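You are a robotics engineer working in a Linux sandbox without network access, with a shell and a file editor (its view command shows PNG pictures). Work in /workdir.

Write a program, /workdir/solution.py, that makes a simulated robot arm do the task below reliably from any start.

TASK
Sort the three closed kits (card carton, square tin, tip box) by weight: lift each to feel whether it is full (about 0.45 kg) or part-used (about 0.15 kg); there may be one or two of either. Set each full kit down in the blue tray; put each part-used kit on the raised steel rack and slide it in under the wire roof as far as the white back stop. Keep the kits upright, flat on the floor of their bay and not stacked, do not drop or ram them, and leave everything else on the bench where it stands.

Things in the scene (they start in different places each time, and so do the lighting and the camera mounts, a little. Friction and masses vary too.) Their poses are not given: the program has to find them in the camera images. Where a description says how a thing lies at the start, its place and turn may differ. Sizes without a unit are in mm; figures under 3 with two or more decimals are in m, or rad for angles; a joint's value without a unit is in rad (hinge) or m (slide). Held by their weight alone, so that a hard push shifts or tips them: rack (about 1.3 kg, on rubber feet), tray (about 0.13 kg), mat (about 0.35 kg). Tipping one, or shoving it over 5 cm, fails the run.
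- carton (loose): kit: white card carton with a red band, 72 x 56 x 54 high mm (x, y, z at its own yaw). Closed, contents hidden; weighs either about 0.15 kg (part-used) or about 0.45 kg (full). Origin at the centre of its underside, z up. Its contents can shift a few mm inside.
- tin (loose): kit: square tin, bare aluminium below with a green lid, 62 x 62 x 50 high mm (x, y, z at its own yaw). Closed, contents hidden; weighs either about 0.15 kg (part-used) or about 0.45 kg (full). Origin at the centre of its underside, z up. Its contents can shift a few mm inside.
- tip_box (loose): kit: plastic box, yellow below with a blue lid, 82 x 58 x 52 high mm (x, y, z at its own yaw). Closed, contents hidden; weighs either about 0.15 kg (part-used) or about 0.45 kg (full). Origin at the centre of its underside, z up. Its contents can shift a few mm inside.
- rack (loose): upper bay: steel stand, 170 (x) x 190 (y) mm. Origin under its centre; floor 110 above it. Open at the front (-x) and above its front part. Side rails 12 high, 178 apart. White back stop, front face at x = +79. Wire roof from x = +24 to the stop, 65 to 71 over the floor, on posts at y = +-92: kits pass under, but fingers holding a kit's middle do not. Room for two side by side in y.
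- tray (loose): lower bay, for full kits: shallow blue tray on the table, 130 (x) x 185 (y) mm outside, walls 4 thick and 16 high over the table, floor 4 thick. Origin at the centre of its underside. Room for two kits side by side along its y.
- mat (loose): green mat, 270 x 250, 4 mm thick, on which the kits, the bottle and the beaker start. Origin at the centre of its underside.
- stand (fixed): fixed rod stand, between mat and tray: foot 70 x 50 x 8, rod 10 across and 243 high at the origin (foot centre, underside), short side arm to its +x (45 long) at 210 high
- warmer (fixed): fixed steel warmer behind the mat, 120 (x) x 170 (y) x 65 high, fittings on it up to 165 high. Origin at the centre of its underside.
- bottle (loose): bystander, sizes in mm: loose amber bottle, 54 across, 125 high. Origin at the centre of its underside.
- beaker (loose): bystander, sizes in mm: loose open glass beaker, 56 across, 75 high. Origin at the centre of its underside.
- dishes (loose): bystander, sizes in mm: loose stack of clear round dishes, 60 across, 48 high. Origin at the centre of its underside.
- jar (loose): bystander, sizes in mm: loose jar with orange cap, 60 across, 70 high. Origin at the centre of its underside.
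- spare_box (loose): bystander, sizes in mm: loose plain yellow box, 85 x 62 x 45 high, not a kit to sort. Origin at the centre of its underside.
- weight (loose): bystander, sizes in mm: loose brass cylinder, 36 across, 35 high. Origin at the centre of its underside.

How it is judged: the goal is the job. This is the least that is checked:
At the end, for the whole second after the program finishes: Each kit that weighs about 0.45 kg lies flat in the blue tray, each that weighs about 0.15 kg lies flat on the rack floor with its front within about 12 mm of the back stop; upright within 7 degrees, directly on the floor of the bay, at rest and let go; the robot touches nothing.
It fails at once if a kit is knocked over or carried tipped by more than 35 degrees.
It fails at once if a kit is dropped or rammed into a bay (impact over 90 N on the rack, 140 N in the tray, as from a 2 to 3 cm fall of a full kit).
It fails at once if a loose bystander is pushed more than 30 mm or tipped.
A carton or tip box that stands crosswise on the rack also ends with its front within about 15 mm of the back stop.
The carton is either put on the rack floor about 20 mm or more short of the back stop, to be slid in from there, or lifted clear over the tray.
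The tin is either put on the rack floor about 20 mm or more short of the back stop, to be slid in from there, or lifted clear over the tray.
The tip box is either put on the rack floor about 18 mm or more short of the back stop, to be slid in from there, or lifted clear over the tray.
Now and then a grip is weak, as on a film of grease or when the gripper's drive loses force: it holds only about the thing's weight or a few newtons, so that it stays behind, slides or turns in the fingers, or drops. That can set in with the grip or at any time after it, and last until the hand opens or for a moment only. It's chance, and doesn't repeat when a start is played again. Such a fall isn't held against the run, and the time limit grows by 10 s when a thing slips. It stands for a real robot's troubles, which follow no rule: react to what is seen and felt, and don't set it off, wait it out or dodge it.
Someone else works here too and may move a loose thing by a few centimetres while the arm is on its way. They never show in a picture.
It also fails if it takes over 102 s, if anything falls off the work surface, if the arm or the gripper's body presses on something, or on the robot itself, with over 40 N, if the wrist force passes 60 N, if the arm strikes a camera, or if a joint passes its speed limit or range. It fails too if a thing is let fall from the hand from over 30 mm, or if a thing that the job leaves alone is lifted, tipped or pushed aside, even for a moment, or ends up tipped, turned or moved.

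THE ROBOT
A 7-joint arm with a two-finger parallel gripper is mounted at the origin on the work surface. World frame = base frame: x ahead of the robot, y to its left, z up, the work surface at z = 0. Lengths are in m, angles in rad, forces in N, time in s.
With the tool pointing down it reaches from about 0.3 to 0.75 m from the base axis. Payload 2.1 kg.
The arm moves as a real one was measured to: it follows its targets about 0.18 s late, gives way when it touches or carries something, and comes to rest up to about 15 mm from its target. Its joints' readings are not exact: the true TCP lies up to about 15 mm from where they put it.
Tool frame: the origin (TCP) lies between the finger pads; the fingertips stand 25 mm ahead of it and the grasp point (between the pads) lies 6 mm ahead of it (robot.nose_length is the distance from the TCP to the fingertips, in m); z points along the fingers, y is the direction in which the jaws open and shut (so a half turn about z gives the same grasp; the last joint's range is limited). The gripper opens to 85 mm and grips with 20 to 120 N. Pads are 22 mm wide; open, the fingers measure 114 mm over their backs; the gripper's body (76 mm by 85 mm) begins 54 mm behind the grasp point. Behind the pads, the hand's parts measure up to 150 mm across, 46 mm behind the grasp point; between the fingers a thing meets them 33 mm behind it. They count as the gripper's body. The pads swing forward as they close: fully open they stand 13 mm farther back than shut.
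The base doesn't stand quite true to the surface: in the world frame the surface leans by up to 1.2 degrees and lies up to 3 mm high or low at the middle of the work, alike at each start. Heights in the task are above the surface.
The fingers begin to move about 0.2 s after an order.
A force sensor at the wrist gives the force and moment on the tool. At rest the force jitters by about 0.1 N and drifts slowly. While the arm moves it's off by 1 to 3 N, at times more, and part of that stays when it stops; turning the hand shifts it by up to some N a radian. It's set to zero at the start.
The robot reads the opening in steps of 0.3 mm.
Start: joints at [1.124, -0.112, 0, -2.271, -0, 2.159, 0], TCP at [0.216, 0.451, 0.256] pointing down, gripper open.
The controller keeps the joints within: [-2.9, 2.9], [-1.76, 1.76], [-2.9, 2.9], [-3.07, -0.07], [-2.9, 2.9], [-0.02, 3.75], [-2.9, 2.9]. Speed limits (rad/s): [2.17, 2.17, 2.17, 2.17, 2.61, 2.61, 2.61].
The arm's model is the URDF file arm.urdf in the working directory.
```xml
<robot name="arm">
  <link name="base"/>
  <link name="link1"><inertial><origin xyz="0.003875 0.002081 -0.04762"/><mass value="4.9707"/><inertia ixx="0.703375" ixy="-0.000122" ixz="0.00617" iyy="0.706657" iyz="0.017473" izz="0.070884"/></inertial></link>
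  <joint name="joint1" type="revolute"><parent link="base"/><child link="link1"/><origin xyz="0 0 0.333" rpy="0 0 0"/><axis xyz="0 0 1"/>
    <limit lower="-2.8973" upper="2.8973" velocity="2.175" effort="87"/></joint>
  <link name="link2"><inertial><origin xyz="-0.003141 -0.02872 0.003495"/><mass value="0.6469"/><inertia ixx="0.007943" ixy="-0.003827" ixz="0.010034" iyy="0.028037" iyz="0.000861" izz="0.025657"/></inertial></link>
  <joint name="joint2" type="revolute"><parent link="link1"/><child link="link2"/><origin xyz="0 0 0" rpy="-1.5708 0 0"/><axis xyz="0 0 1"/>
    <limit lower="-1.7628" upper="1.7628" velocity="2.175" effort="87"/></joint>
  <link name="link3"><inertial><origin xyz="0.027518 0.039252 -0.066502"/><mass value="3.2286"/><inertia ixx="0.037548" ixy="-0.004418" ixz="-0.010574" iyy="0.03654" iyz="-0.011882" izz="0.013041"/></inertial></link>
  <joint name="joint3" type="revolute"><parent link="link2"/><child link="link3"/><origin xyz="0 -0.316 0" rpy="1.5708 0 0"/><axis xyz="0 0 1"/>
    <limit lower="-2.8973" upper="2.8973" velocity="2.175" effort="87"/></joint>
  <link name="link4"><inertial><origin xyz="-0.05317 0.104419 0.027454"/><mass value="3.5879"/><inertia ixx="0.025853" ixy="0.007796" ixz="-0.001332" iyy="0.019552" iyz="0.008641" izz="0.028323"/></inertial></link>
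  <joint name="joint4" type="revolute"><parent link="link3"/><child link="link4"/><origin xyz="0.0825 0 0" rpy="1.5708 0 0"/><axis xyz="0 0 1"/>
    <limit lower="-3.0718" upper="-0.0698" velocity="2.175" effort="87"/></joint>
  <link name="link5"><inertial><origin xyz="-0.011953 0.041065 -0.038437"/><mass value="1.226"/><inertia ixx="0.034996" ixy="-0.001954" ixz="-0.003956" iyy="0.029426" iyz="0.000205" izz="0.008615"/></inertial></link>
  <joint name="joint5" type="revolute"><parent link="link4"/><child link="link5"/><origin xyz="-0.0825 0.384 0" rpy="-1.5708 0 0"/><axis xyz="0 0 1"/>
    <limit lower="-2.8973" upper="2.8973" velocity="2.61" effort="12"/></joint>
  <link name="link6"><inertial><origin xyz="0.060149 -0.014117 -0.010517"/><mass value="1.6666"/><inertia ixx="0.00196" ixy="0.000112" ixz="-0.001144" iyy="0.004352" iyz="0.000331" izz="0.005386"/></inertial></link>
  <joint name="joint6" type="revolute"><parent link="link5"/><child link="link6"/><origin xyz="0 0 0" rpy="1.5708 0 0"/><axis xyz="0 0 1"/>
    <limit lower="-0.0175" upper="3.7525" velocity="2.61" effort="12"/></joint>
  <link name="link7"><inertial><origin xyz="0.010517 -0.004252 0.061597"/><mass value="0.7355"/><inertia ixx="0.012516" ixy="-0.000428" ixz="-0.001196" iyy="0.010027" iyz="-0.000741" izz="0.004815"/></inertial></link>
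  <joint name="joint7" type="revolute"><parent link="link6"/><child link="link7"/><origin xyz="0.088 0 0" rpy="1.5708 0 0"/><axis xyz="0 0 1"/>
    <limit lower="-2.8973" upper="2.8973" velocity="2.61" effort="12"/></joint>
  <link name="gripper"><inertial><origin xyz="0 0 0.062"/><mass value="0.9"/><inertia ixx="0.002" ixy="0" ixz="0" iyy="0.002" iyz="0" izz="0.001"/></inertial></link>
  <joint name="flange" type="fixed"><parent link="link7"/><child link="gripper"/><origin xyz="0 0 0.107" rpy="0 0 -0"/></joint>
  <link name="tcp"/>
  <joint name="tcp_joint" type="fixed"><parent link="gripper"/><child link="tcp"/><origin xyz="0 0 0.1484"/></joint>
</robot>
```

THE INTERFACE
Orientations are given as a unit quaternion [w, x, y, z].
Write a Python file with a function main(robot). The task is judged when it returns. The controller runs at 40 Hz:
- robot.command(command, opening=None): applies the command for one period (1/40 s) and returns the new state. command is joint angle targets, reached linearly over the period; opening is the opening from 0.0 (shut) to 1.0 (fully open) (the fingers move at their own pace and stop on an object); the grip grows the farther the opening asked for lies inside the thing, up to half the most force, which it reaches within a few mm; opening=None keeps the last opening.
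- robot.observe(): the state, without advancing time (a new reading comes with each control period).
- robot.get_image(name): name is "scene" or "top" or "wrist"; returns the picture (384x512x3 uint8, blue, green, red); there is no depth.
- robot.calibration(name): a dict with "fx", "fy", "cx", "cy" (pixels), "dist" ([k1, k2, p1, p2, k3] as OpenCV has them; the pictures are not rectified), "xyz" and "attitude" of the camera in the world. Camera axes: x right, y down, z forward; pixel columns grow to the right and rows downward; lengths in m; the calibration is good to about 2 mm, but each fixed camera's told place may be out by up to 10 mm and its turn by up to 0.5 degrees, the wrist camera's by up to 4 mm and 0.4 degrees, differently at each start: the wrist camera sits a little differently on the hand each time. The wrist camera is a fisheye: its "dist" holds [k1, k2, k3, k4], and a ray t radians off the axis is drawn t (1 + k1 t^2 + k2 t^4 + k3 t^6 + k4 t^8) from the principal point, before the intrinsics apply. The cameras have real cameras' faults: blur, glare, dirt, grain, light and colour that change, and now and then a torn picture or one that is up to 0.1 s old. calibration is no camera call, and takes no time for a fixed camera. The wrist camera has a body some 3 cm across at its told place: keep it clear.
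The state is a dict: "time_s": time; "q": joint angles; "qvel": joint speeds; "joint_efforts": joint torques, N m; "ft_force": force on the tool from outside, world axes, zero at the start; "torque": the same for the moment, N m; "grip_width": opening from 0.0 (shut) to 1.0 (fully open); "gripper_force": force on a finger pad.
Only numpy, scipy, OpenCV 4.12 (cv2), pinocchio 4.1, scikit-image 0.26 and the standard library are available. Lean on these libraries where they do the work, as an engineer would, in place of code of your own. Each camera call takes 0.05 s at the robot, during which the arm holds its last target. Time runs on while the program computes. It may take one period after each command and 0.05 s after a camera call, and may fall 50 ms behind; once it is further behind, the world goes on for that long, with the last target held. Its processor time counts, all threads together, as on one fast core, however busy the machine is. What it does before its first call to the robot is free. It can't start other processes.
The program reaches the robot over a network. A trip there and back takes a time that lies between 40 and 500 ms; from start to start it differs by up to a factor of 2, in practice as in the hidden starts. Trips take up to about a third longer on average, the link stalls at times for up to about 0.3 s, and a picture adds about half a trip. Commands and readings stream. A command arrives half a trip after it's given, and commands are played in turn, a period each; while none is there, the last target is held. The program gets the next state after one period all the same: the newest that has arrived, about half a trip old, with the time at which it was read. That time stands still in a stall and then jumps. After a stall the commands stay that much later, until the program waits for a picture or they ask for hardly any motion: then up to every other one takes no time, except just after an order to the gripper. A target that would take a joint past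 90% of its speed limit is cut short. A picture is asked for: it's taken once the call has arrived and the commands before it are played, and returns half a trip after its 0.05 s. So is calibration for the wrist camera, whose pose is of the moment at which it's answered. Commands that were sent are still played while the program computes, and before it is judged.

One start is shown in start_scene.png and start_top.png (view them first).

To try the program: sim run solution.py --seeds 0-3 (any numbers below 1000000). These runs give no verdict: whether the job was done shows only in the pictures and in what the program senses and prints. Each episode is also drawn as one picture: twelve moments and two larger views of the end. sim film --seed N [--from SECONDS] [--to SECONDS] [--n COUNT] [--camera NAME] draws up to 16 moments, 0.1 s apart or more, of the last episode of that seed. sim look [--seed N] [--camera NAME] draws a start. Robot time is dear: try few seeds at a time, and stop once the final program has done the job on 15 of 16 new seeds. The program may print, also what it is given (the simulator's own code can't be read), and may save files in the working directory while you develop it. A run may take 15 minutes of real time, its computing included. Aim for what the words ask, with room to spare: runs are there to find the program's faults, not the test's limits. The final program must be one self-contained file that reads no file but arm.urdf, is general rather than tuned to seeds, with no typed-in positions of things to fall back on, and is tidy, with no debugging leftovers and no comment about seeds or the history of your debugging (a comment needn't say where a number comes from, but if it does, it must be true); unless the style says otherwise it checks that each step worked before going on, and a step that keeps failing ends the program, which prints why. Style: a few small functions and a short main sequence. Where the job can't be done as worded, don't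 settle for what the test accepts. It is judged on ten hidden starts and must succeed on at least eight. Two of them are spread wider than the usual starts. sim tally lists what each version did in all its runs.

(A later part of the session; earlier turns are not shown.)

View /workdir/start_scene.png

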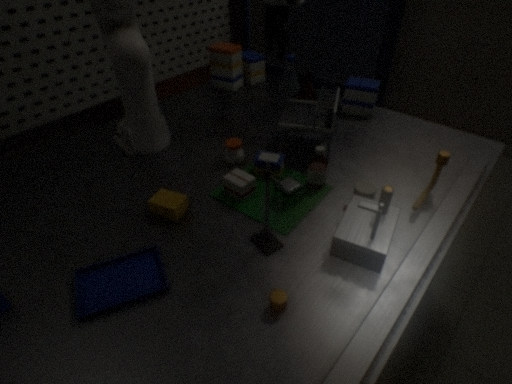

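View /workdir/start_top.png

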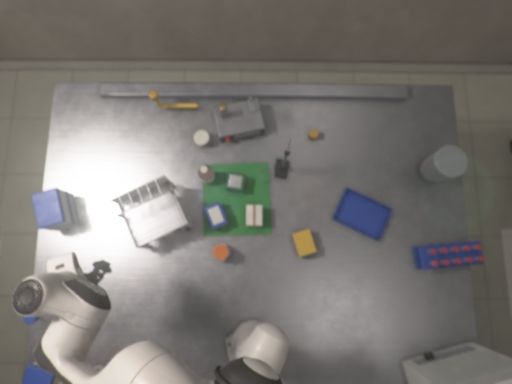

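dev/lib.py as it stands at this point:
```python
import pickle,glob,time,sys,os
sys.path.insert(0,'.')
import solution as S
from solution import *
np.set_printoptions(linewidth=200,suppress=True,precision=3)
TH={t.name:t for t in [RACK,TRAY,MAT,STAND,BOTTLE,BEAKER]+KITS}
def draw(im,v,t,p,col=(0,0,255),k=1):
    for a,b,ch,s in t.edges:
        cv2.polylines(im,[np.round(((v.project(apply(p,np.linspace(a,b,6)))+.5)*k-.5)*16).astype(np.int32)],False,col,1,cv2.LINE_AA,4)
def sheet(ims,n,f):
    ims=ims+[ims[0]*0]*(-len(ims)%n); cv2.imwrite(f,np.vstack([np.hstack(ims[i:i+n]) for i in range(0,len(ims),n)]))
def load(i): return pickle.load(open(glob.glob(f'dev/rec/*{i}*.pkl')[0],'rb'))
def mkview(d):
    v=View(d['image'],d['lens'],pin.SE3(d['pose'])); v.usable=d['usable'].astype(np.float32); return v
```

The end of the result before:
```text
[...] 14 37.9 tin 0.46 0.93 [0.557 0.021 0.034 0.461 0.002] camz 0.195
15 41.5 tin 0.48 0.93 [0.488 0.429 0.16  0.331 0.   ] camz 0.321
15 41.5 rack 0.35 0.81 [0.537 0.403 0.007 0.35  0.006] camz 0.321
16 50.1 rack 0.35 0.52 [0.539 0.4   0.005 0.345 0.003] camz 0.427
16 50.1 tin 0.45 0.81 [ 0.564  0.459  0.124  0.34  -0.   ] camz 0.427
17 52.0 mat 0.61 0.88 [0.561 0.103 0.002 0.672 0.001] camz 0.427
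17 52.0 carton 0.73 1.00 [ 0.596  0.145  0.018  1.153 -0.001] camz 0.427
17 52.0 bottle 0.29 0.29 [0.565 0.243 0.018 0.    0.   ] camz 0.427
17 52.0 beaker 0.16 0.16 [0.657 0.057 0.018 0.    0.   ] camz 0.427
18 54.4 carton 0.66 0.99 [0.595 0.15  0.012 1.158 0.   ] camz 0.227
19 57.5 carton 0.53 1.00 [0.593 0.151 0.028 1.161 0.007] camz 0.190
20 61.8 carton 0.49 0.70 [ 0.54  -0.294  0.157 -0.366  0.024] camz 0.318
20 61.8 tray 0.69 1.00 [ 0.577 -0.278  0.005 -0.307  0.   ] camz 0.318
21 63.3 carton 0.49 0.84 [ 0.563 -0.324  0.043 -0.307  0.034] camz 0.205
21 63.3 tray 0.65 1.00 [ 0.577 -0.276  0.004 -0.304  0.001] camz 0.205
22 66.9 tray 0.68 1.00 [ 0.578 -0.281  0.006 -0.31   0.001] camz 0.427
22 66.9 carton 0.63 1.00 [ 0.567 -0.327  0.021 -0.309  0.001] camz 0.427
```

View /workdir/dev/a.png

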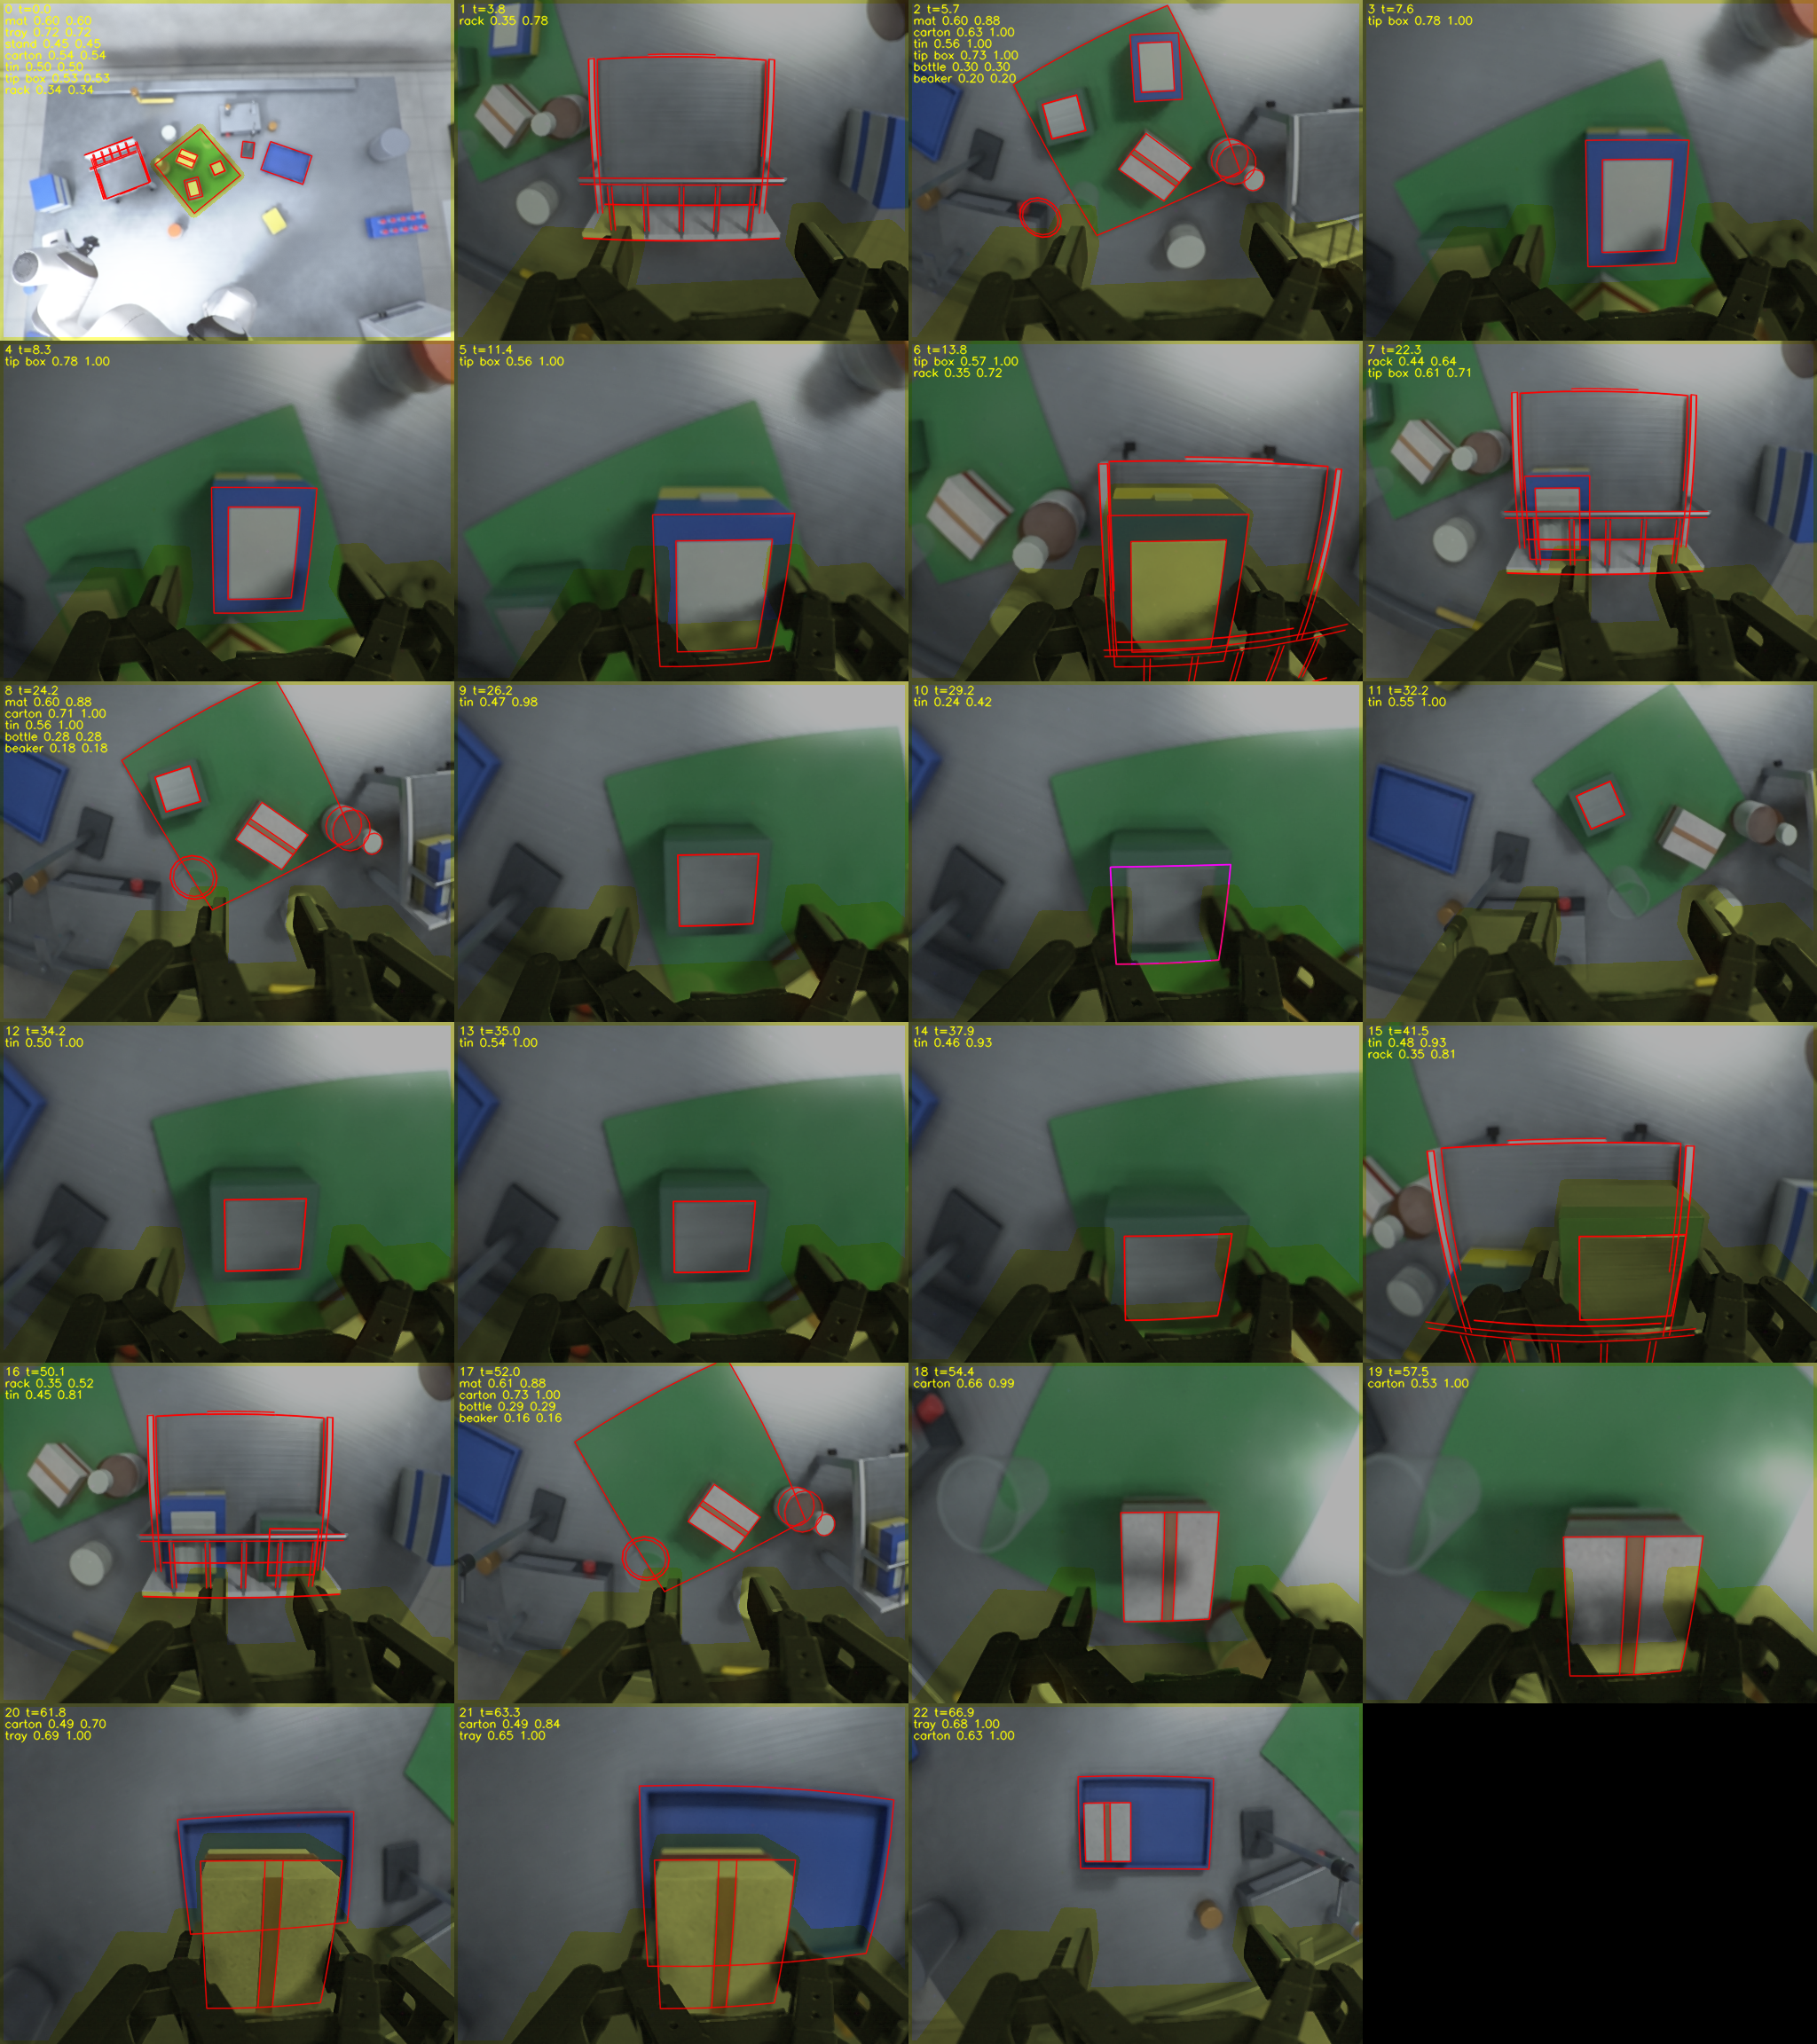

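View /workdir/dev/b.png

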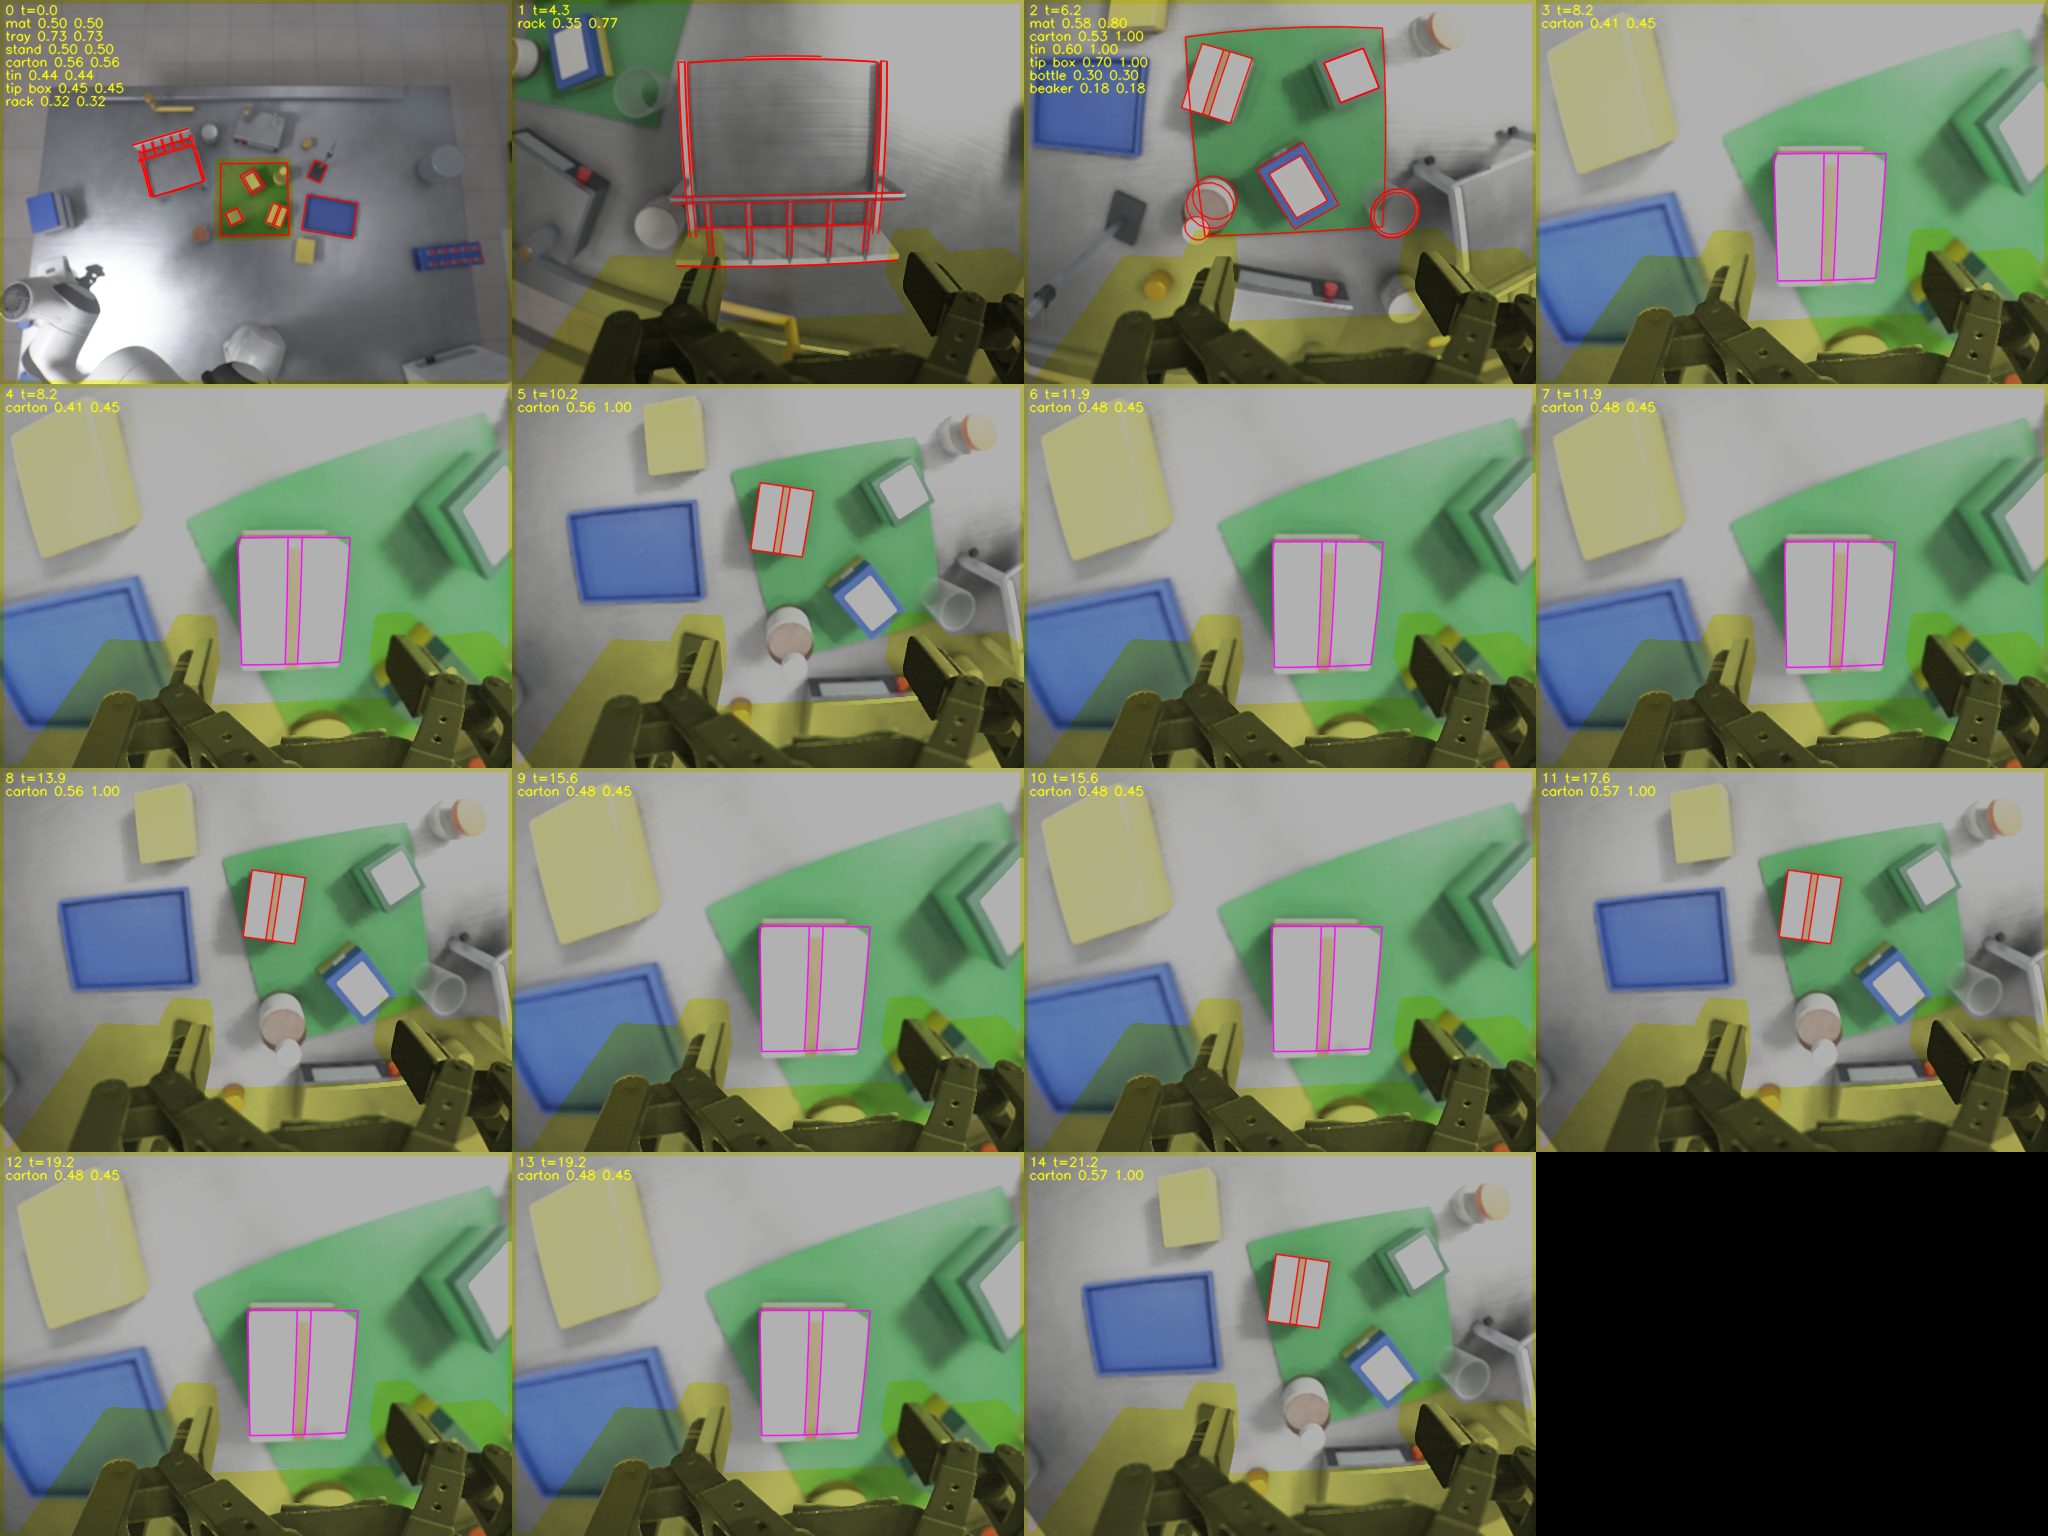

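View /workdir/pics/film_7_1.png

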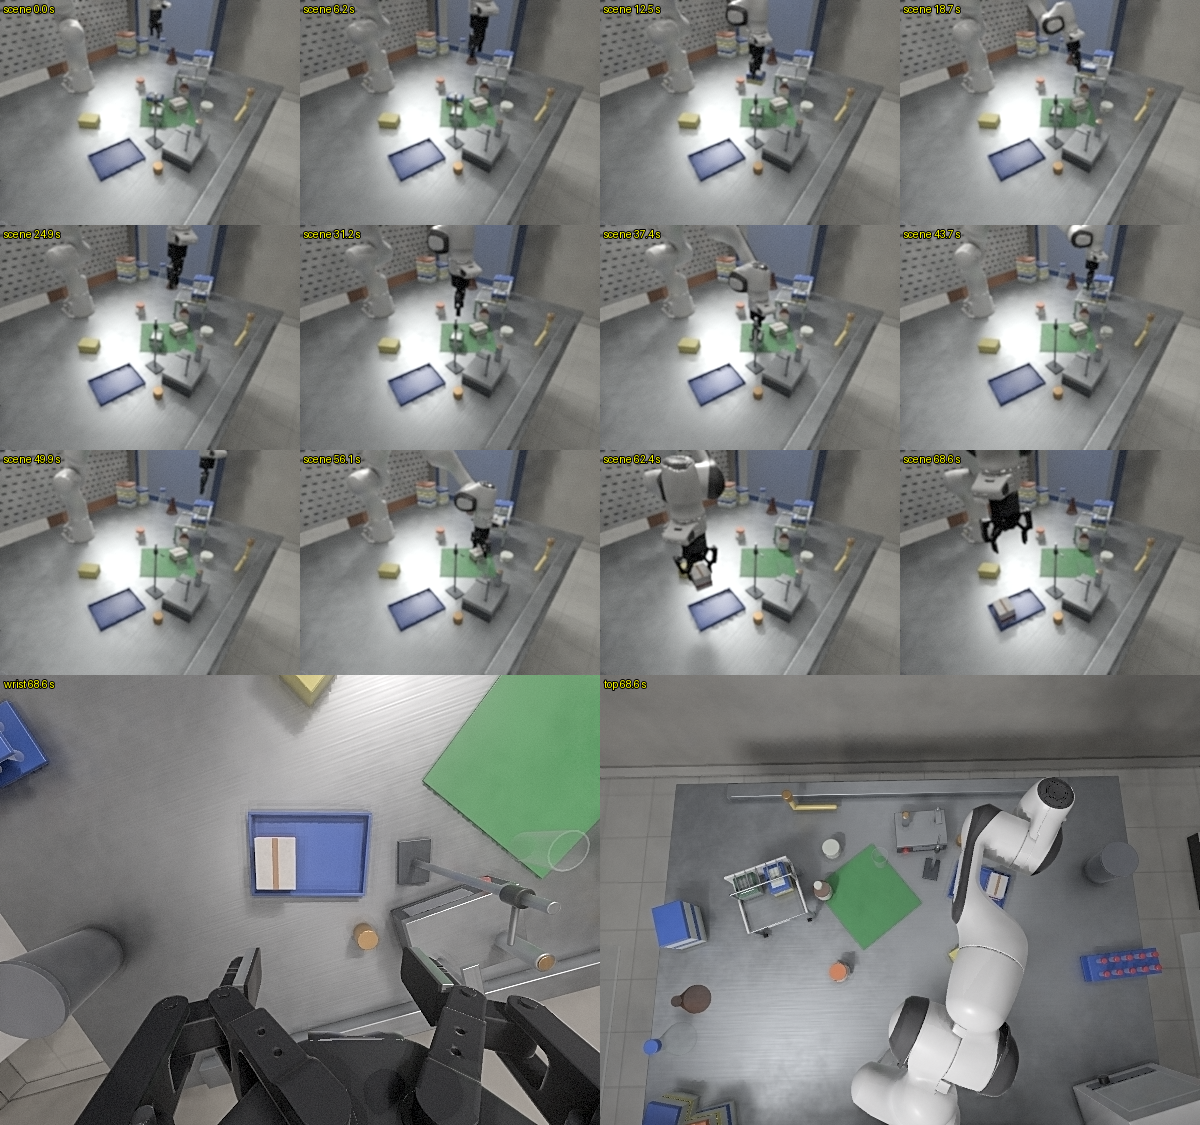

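```bash
cd /workdir; cat > dev/log.py <<'E'
from lib import *
r=load(sys.argv[1]); m=pin.buildModelFromUrdf('arm.urdf'); d=m.createData(); F=m.getFrameId('tcp')
def fk(q): pin.framesForwardKinematics(m,d,q); return d.oMf[F].translation.copy()*1e3
n=int(sys.argv[4]) if len(sys.argv)>4 else 3
for q,s in r['log'][::n]:
    if float(sys.argv[2])<=s['time_s']<=float(sys.argv[3]): print(f"{s['time_s']:.2f}",fk(q).round(1),(fk(s['q'])-fk(q)).round(1),s['ft_force'].round(1),f"cmd {s['opening']*85:.0f} gap {s['grip_width']*85:.1f} f {s['gripper_force']:.0f}")
E
python dev/log.py 19929 26.2 30.5; python dev/log.py 19929 13.8 21
```

```text
26.41 [558.3  19.2 100.7] [ 0.2 -0.2 -0.2] [-0.4 -0.2 -0.1] cmd 85 gap 85.0 f 0
26.49 [558.3  19.2 100.7] [ 0.2 -0.2 -0.2] [-0.3 -0.1 -0.1] cmd 85 gap 85.0 f 0
26.57 [558.3  19.2 100.5] [ 0.2 -0.2 -0. ] [-0.3 -0.1 -0. ] cmd 85 gap 85.0 f 0
26.63 [558.3  19.2  99.5] [ 0.3 -0.2  1. ] [-0.4 -0.1  0. ] cmd 85 gap 85.0 f 0
26.72 [558.1  19.4  97.1] [ 0.5 -0.4  3.4] [-0.3 -0.1  0.1] cmd 85 gap 85.0 f 0
26.78 [557.8  19.6  93.2] [ 0.7 -0.6  7. ] [-0.4 -0.1  0.4] cmd 85 gap 85.0 f 0
26.85 [557.3  19.9  87.9] [ 0.9 -0.9 10.9] [-0.7 -0.1  0.6] cmd 85 gap 85.0 f 0
26.94 [556.9  20.3  81.7] [ 0.8 -1.3 13.4] [-0.6  0.3  0.8] cmd 85 gap 85.0 f 0
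27.02 [556.3  20.7  75.1] [ 0.7 -1.8 15.4] [-0.1  0.1  1. ] cmd 85 gap 85.0 f 0
27.09 [555.8  21.1  68.6] [ 0.6 -2.1 16.1] [-0.6  0.1  0.4] cmd 85 gap 85.0 f 0
27.16 [555.4  21.5  62.7] [ 0.5 -2.3 16.2] [-0.  -0.1  0.6] cmd 85 gap 85.0 f 0
27.24 [555.   21.7  58. ] [ 0.3 -2.3 13.6] [-0.4  0.4  0.5] cmd 85 gap 85.0 f 0
27.32 [554.8  21.9  54.7] [ 0.2 -2.1 10.7] [-0.3 -0.2  0.5] cmd 85 gap 85.0 f 0
27.38 [554.6  22.1  52.9] [ 0.  -1.9  7.9] [-0.5  0.4  0.2] cmd 85 gap 85.0 f 0
27.47 [554.6  22.1  52.2] [ 0.  -1.6  4.2] [-0.6 -0.2 -0.7] cmd 85 gap 85.0 f 0
27.54 [554.6  22.1  52.2] [ 0.  -1.5  1.9] [-0.1 -0.1 -0.1] cmd 85 gap 85.0 f 0
27.62 [554.6  22.1  52.2] [ 0.1 -1.4  0.8] [-0.3  0.1  0.1] cmd 85 gap 85.0 f 0
27.69 [554.6  22.1  52.2] [ 0.1 -1.4  0.7] [-0.1 -0.1  0.6] cmd 85 gap 85.0 f 0
27.76 [554.6  22.1  52.2] [ 0.1 -1.4  0.7] [-0.4 -0.1  0.4] cmd 85 gap 85.0 f 0
27.84 [554.6  22.1  52.2] [ 0.1 -1.4  0.7] [-0.3  0.1  0.5] cmd 85 gap 85.0 f 0
27.92 [554.6  22.1  52.2] [ 0.1 -1.4  0.7] [-0.4  0.   0.3] cmd 42 gap 85.0 f 0
27.98 [554.6  22.1  52.2] [ 0.1 -1.4  0.7] [-0.3  0.   0.1] cmd 42 gap 85.0 f 0
28.07 [554.6  22.1  52.2] [ 0.1 -1.4  0.7] [-0.2  0.   0.3] cmd 42 gap 85.0 f 0
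28.13 [554.6  22.1  52.2] [ 0.1 -1.4  0.7] [-0.3  0.1  0.1] cmd 42 gap 85.0 f 0
28.21 [554.6  22.1  52.2] [ 0.1 -1.4  0.7] [-0.2  0.1  0. ] cmd 42 gap 79.5 f 0
28.28 [554.6  22.1  52.2] [ 0.1 -1.4  0.7] [-0.2  0.   0. ] cmd 42 gap 69.4 f 0
28.35 [554.6  22.1  52.2] [ 0.2 -1.3  0.9] [-6.  -1.4 10.8] cmd 42 gap 60.9 f 62
28.43 [554.6  22.1  52.2] [ 0.6 -1.2  1.9] [-1.1 -0.4 -1.8] cmd 42 gap 60.6 f 67
28.51 [554.6  22.1  52.5] [ 0.4 -1.2  1.3] [ 0.  -0.2 -1.2] cmd 42 gap 60.6 f 67
28.59 [554.6  22.1  55.9] [ 0.4 -1.2 -2.2] [-0.3 -0.1 -1.4] cmd 42 gap 60.6 f 67
28.67 [554.6  22.1  62.6] [ 0.4 -1.2 -8.9] [-0.  -0.3 -0.9] cmd 42 gap 61.7 f 5
28.73 [554.6  22.1  69.6] [  0.9  -1.1 -14. ] [-0.9  0.3 -1.5] cmd 42 gap 61.7 f 2
28.82 [554.6  22.1  73.6] [  1.9  -0.8 -11.1] [-0.2  0.7 -1. ] cmd 42 gap 61.7 f 2
28.89 [554.6  22.1  74.2] [ 2.3 -0.6 -3.6] [-0.3  0.1  0.9] cmd 42 gap 61.7 f 1
28.96 [554.6  22.1  74.2] [ 2.3 -0.6  2.3] [-0.1 -0.7  1.1] cmd 42 gap 61.7 f 1
29.03 [554.6  22.1  74.2] [ 2.2 -0.6  5.4] [-0.1  0.1  0.9] cmd 42 gap 53.9 f 0
29.11 [554.6  22.1  74.2] [ 2.8 -0.6  7.2] [0.7 0.3 1.5] cmd 42 gap 43.1 f 1
29.18 [554.6  22.1  74.2] [ 3.  -0.5  7.4] [-0.2  0.2  0.2] cmd 42 gap 42.0 f 0
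29.49 [554.6  22.1  74.2] [ 3.  -0.5  7.4] [-0.5 -0.   0.3] cmd 42 gap 42.0 f 0
29.57 [554.6  22.1  74.2] [ 3.  -0.5  7.4] [-0.2  0.   0.1] cmd 42 gap 42.0 f 0
29.65 [554.6  22.1  74.1] [ 3.  -0.5  7.5] [-0.3  0.   0.1] cmd 42 gap 42.0 f 0
29.73 [554.6  22.1  71.4] [ 3.  -0.5 10.3] [-0.3  0.1  0.1] cmd 42 gap 42.0 f 0
29.80 [554.6  22.1  65. ] [ 3.  -0.5 16.6] [-0.4 -0.1  0.1] cmd 42 gap 42.0 f 0
29.88 [557.6  21.6  81.3] [ 0.4  0.  -0. ] [-1.   0.1  9. ] cmd 42 gap 42.0 f 4
29.95 [557.6  21.6  81.3] [ 2.4  0.1 -0.1] [-0.3  0.   9.8] cmd 42 gap 42.0 f 5
30.02 [557.6  21.6  81.3] [ 3.9  0.2 -0.2] [-0.5 -0.4  9.4] cmd 42 gap 43.3 f 5
30.10 [561.7  21.8  81.3] [-0.4 -0.   0.2] [-0.8  0.2  1.6] cmd 58 gap 43.1 f 1
30.18 [561.7  21.8  81.3] [-1.4 -0.1  0.8] [-0.7  0.2 -0. ] cmd 58 gap 42.0 f 0
30.25 [561.7  21.8  81.3] [-2.  -0.1  1.2] [-0.5  0.3  0.7] cmd 58 gap 42.0 f 0
30.32 [561.7  21.8  81.3] [-2.7 -0.1  1. ] [-0.3  0.1 -0.1] cmd 58 gap 42.0 f 0
30.39 [561.7  21.8  81.3] [-3.2 -0.1  0.8] [-0.3  0.4  0. ] cmd 58 gap 44.4 f 0
30.48 [561.7  21.8  81.3] [-3.5 -0.2  0.8] [0.  0.3 0.1] cmd 58 gap 56.3 f 0
13.83 [519.2 339.  205.1] [-0.3 -0.5  1. ] [-0.3  0.1 -1.8] cmd 38 gap 56.9 f 65
14.23 [519.1 339.1 204.9] [-0.3 -0.5  1.2] [-0.4 -0.1 -1.5] cmd 38 gap 56.9 f 65
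14.31 [518.9 339.3 203.4] [-0.1 -0.7  2.6] [-0.4 -0.1 -1.4] cmd 38 gap 56.9 f 65
14.38 [518.5 339.6 200.3] [ 0.3 -1.1  5.8] [-0.7 -0.2 -1.2] cmd 38 gap 56.9 f 65
14.46 [517.9 340.2 195.4] [ 0.9 -1.7  9.9] [-0.6  0.4 -1.1] cmd 38 gap 56.9 f 65
14.53 [517.1 341.  189.3] [ 1.5 -2.3 13.9] [-0.6  0.2 -0.7] cmd 38 gap 56.9 f 65
14.61 [516.2 341.8 182.7] [ 1.8 -2.6 15.9] [-0.   0.1 -0.7] cmd 38 gap 56.9 f 65
14.68 [515.3 342.6 176.5] [ 2.  -2.8 17.1] [ 0.1  0.1 -0.9] cmd 38 gap 56.9 f 65
14.76 [514.6 343.2 171.3] [ 1.8 -2.5 15. ] [-0.1  0.2 -1.3] cmd 38 gap 56.9 f 65
14.83 [514.2 343.7 167.7] [ 1.5 -2.  12. ] [-0.4  0.1 -1.5] cmd 38 gap 56.9 f 65
14.90 [513.9 343.9 165.9] [ 1.1 -1.6  8.7] [-0.4 -0.3 -1.6] cmd 38 gap 56.9 f 65
14.98 [513.9 343.9 165.5] [ 0.7 -0.9  4.4] [-0.3 -0.4 -1.6] cmd 38 gap 56.9 f 65
15.05 [513.9 343.9 164.8] [ 0.4 -0.6  2.7] [-0.7  0.2 -1.8] cmd 38 gap 56.9 f 65
15.12 [513.9 343.9 163. ] [ 0.4 -0.5  3.6] [-0.6 -0.5 -1.5] cmd 38 gap 56.9 f 65
15.20 [513.9 343.9 161.1] [ 0.4 -0.5  5.4] [-0.7 -0.4 -1.2] cmd 38 gap 56.9 f 65
15.28 [513.9 343.9 159.3] [ 0.4 -0.5  6.7] [-0.6  0.2 -1. ] cmd 38 gap 56.9 f 65
15.36 [513.9 343.9 157.4] [ 0.4 -0.6  7.1] [-0.2 -0.3 -0.9] cmd 38 gap 56.9 f 65
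15.43 [513.9 343.9 155.5] [ 0.3 -0.6  6.9] [-4.6 -1.5 11.3] cmd 38 gap 56.9 f 67
15.51 [514.1 343.3 162.4] [ 0.3  0.2 -0. ] [-1.3 -0.8  2.2] cmd 38 gap 56.9 f 66
15.53 [514.1 343.3 162.4] [0.3 0.2 0. ] [-2.1 -1.   3.8] cmd 38 gap 56.9 f 66
15.65 [514.5 343.5 162.5] [0. 0. 0.] [-0.7 -0.2 -0.8] cmd 71 gap 56.9 f 65
15.73 [514.5 343.5 162.5] [0. 0. 0.] [-0.5  0.1 -0.8] cmd 71 gap 56.9 f 65
15.81 [514.5 343.5 162.5] [0. 0. 0.] [-0.5 -0.  -0.7] cmd 71 gap 56.9 f 65
15.88 [514.5 343.5 162.5] [0.  0.  0.1] [-0.6 -0.1 -0.8] cmd 71 gap 56.9 f 65
15.95 [514.5 343.5 162.5] [0. 0. 0.] [-0.6 -0.1 -1.1] cmd 71 gap 57.4 f 31
16.02 [514.5 343.5 162.5] [0. 0. 0.] [-0.9 -0.1 -0. ] cmd 71 gap 67.2 f 0
16.11 [514.4 343.5 162.5] [0.1 0.  0. ] [-0.8 -0.3 -0.1] cmd 71 gap 71.0 f 0
16.18 [513.2 343.1 162.6] [ 1.2  0.4 -0.1] [-0.7  0.   0.2] cmd 71 gap 71.0 f 0
16.26 [510.1 342.  163. ] [ 4.4  1.6 -0.4] [-0.4  0.   0.1] cmd 71 gap 71.0 f 0
16.32 [504.5 340.  163.7] [ 9.3  3.1 -1. ] [ 0.4  0.4 -0. ] cmd 71 gap 71.0 f 0
16.41 [496.8 337.2 164.6] [14.3  4.6 -1.4] [ 0.9  0.4 -0.4] cmd 71 gap 71.0 f 0
16.48 [487.5 333.9 165.7] [19.1  6.3 -1.6] [ 0.2  0.2 -0.5] cmd 71 gap 71.0 f 0
16.56 [477.6 330.4 166.8] [22.8  7.6 -1.6] [ 0.4  0.2 -1. ] cmd 71 gap 71.0 f 0
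16.63 [467.9 326.9 168. ] [24.6  8.3 -1.6] [ 0.3  0.4 -0.2] cmd 71 gap 71.0 f 0
16.70 [459.4 323.9 169. ] [25.2  8.4 -1.7] [ 0.   0.3 -0.1] cmd 71 gap 71.0 f 0
16.77 [452.8 321.6 169.7] [22.5  7.3 -1.5] [-0.4 -0.2  0. ] cmd 71 gap 71.0 f 0
16.86 [448.6 320.1 170.2] [17.1  5.2 -1.2] [-0.6 -0.3 -0.8] cmd 71 gap 71.0 f 0
16.93 [446.6 319.4 170.5] [11.7  3.1 -0.9] [-0.9 -0.5  0.7] cmd 71 gap 71.0 f 0
17.01 [446.2 319.2 170.5] [ 6.3  1.5 -0.7] [-1.2 -0.7  0. ] cmd 71 gap 71.0 f 0
17.08 [446.2 319.2 170.4] [ 2.5  0.6 -0.8] [-1.5 -0.5 -0.6] cmd 24 gap 71.0 f 0
17.15 [446.2 319.2 167.4] [0.6 0.3 2. ] [-1.   0.4 -0.3] cmd 24 gap 71.0 f 0
17.23 [446.2 319.2 160.9] [0.1 0.1 8.3] [-0.5  0.1 -0.7] cmd 24 gap 71.0 f 0
17.31 [446.2 319.2 156.3] [-0.1 -0.1 11.4] [-0.  -0.1  0.8] cmd 24 gap 71.0 f 0
17.38 [446.2 319.2 155.8] [-0.6 -0.3  7.4] [-0.7 -0.7 -0.4] cmd 24 gap 71.0 f 0
17.45 [446.2 319.2 155.8] [-0.8 -0.3  2. ] [-0.7  0.1 -0.9] cmd 24 gap 61.7 f 0
17.53 [446.2 319.2 155.8] [-0.5  0.1 -0. ] [-0.4 -0.1 -0.5] cmd 24 gap 49.2 f 0
17.59 [446.2 319.2 155.8] [-0.5  0.1 -0.1] [-0.2 -0.   0.4] cmd 24 gap 40.4 f 0
17.68 [446.2 319.2 155.8] [-0.5  0.1 -0.1] [-0.7 -0.1 -0.3] cmd 24 gap 26.6 f 0
17.76 [446.2 319.2 155.8] [-0.5  0.1 -0.1] [-0.7  0.  -0.4] cmd 24 gap 23.9 f 0
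17.83 [446.2 319.2 155.8] [-0.5  0.1 -0.1] [-0.7  0.2 -0.3] cmd 24 gap 23.9 f 0
17.91 [446.4 319.3 155.8] [-0.7  0.  -0.1] [-0.7  0.1 -0.3] cmd 24 gap 23.9 f 0
17.98 [447.2 319.6 155.8] [-1.5 -0.3 -0.1] [-0.8  0.1 -0.3] cmd 24 gap 23.9 f 0
18.06 [448.8 320.2 155.8] [-3.1 -0.9 -0.1] [-0.6  0.2  0.1] cmd 24 gap 23.9 f 0
18.13 [451.4 321.1 155.8] [-5.5 -1.7 -0.3] [-0.8 -0.   0.1] cmd 24 gap 23.9 f 0
18.21 [455.1 322.4 155.8] [-8.2 -2.5 -0.6] [-0.9 -0.2 -0. ] cmd 24 gap 23.9 f 0
18.28 [459.7 324.1 155.8] [-10.8  -3.5  -0.8] [-0.9  0.1  0. ] cmd 24 gap 23.9 f 0
18.36 [465.3 326.2 155.8] [-13.2  -4.6  -0.8] [-1.  -0.3  0. ] cmd 24 gap 23.9 f 0
18.43 [471.6 328.5 155.8] [-15.7  -5.7  -0.8] [-1.1 -0.2 -0. ] cmd 24 gap 23.9 f 0
18.51 [478.4 330.9 155.8] [-16.9  -6.2  -0.8] [-1.8 -0.2  0.3] cmd 24 gap 23.9 f 0
18.57 [485.4 333.5 155.8] [-18.9  -7.   -0.9] [-1.9 -0.6  0. ] cmd 24 gap 23.9 f 0
18.66 [492.4 336.  155.8] [-19.   -7.   -0.8] [-1.3 -0.7 -0.3] cmd 24 gap 23.9 f 0
18.73 [499.1 338.4 155.8] [-19.   -7.   -0.8] [-1.7 -1.   0.2] cmd 24 gap 23.9 f 0
18.81 [505.2 340.7 155.8] [-18.3  -6.7  -0.7] [-1.3 -0.3  0.1] cmd 24 gap 23.9 f 0
18.88 [510.6 342.7 155.8] [-17.   -6.3  -0.7] [-1.3 -0.6  0.6] cmd 24 gap 23.9 f 0
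18.96 [515.1 344.3 155.8] [-15.   -5.6  -0.7] [-1.  -0.2 -0.2] cmd 24 gap 23.9 f 0
19.03 [518.6 345.5 155.8] [-12.8  -4.8  -0.7] [-1.4 -0.2  0.1] cmd 24 gap 23.9 f 0
19.11 [521.  346.4 155.8] [-10.3  -3.9  -0.6] [-1.1 -0.3 -0.5] cmd 24 gap 23.9 f 0
19.18 [522.4 346.9 155.8] [-8.1 -3.1 -0.6] [-1.4 -0.7  0.1] cmd 24 gap 23.9 f 0
19.26 [523.  347.2 155.8] [-5.5 -2.1 -0.6] [-0.6 -0.6 -0.1] cmd 24 gap 23.9 f 0
19.33 [523.1 347.2 155.8] [-3.7 -1.4 -0.6] [-0.9 -0.4  0. ] cmd 24 gap 23.9 f 0
19.40 [523.5 347.3 155.8] [-3.2 -1.  -0.6] [-0.7 -0.6 -0.2] cmd 24 gap 23.9 f 0
19.48 [524.5 347.7 155.8] [-3.9 -1.2 -0.6] [-1.2 -0.8 -0.4] cmd 24 gap 23.9 f 0
19.56 [525.6 348.1 155.8] [-4.9 -1.6 -0.6] [-1.  -0.5 -0.2] cmd 24 gap 23.9 f 0
19.62 [526.6 348.5 155.8] [-5.8 -1.9 -0.6] [-1.6 -0.7 -0.2] cmd 24 gap 23.9 f 0
19.70 [527.7 348.9 155.8] [-6.  -1.8 -0.5] [-1.7 -0.8  0. ] cmd 24 gap 23.9 f 0
19.77 [528.7 349.3 155.8] [-5.9 -1.7 -0.6] [-1.  -0.9 -0.2] cmd 24 gap 23.9 f 0
19.86 [529.8 349.6 155.8] [-5.5 -1.4 -0.6] [-1.2 -0.6 -0.3] cmd 24 gap 23.9 f 0
19.93 [530.8 350.  155.8] [-5.4 -1.3 -0.6] [-1.3 -0.5 -0. ] cmd 24 gap 23.9 f 0
20.01 [531.9 350.4 155.8] [-5.3 -1.3 -0.5] [-1.3 -0.4 -0.1] cmd 24 gap 23.9 f 0
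20.08 [532.9 350.8 155.8] [-5.3 -1.2 -0.5] [-1.7 -0.3 -0. ] cmd 24 gap 23.9 f 0
20.14 [534.  351.2 155.8] [-5.5 -1.3 -0.5] [-1.4 -0.2  0.1] cmd 24 gap 23.9 f 0
20.23 [535.  351.6 155.8] [-5.5 -1.3 -0.6] [-4.2 -0.8  2. ] cmd 24 gap 23.9 f 2
20.31 [528.1 349.7 156.6] [ 1.5  0.4 -1.4] [-4.2  0.1  0.6] cmd 24 gap 23.9 f 2
20.38 [522.5 347.5 161.8] [ 7.2  2.6 -6.6] [-4.6 -0.2  1.2] cmd 24 gap 23.9 f 2
20.46 [516.8 345.2 167.2] [ 12.7   5.  -11.8] [-0.5  0.3 -1.8] cmd 24 gap 23.9 f 1
20.52 [515.1 344.5 168.8] [ 11.8   4.6 -11.1] [ 0.7  0.7 -1. ] cmd 24 gap 23.9 f 0
20.60 [515.1 344.5 168.8] [ 6.1  2.3 -6.2] [-1.6 -0.8  0.1] cmd 37 gap 23.9 f 0
20.68 [515.1 344.5 171. ] [ 1.8  0.3 -5. ] [-1.8 -0.6  0.9] cmd 37 gap 23.9 f 0
20.76 [515.1 344.5 179.2] [  1.1  -0.2 -12.4] [-0.1  0.2  0.7] cmd 37 gap 23.9 f 0
20.83 [515.1 344.5 194.4] [  1.3  -0.1 -25.9] [-0.5 -0.4 -1.5] cmd 37 gap 23.9 f 0
20.90 [515.1 344.5 215.5] [  1.5  -0.1 -41.4] [-1.2 -1.3 -2.7] cmd 37 gap 23.9 f 0
20.98 [515.1 344.5 239.8] [  1.6   0.  -51.7] [-0.6 -0.5 -2.5] cmd 37 gap 34.8 f 0
```

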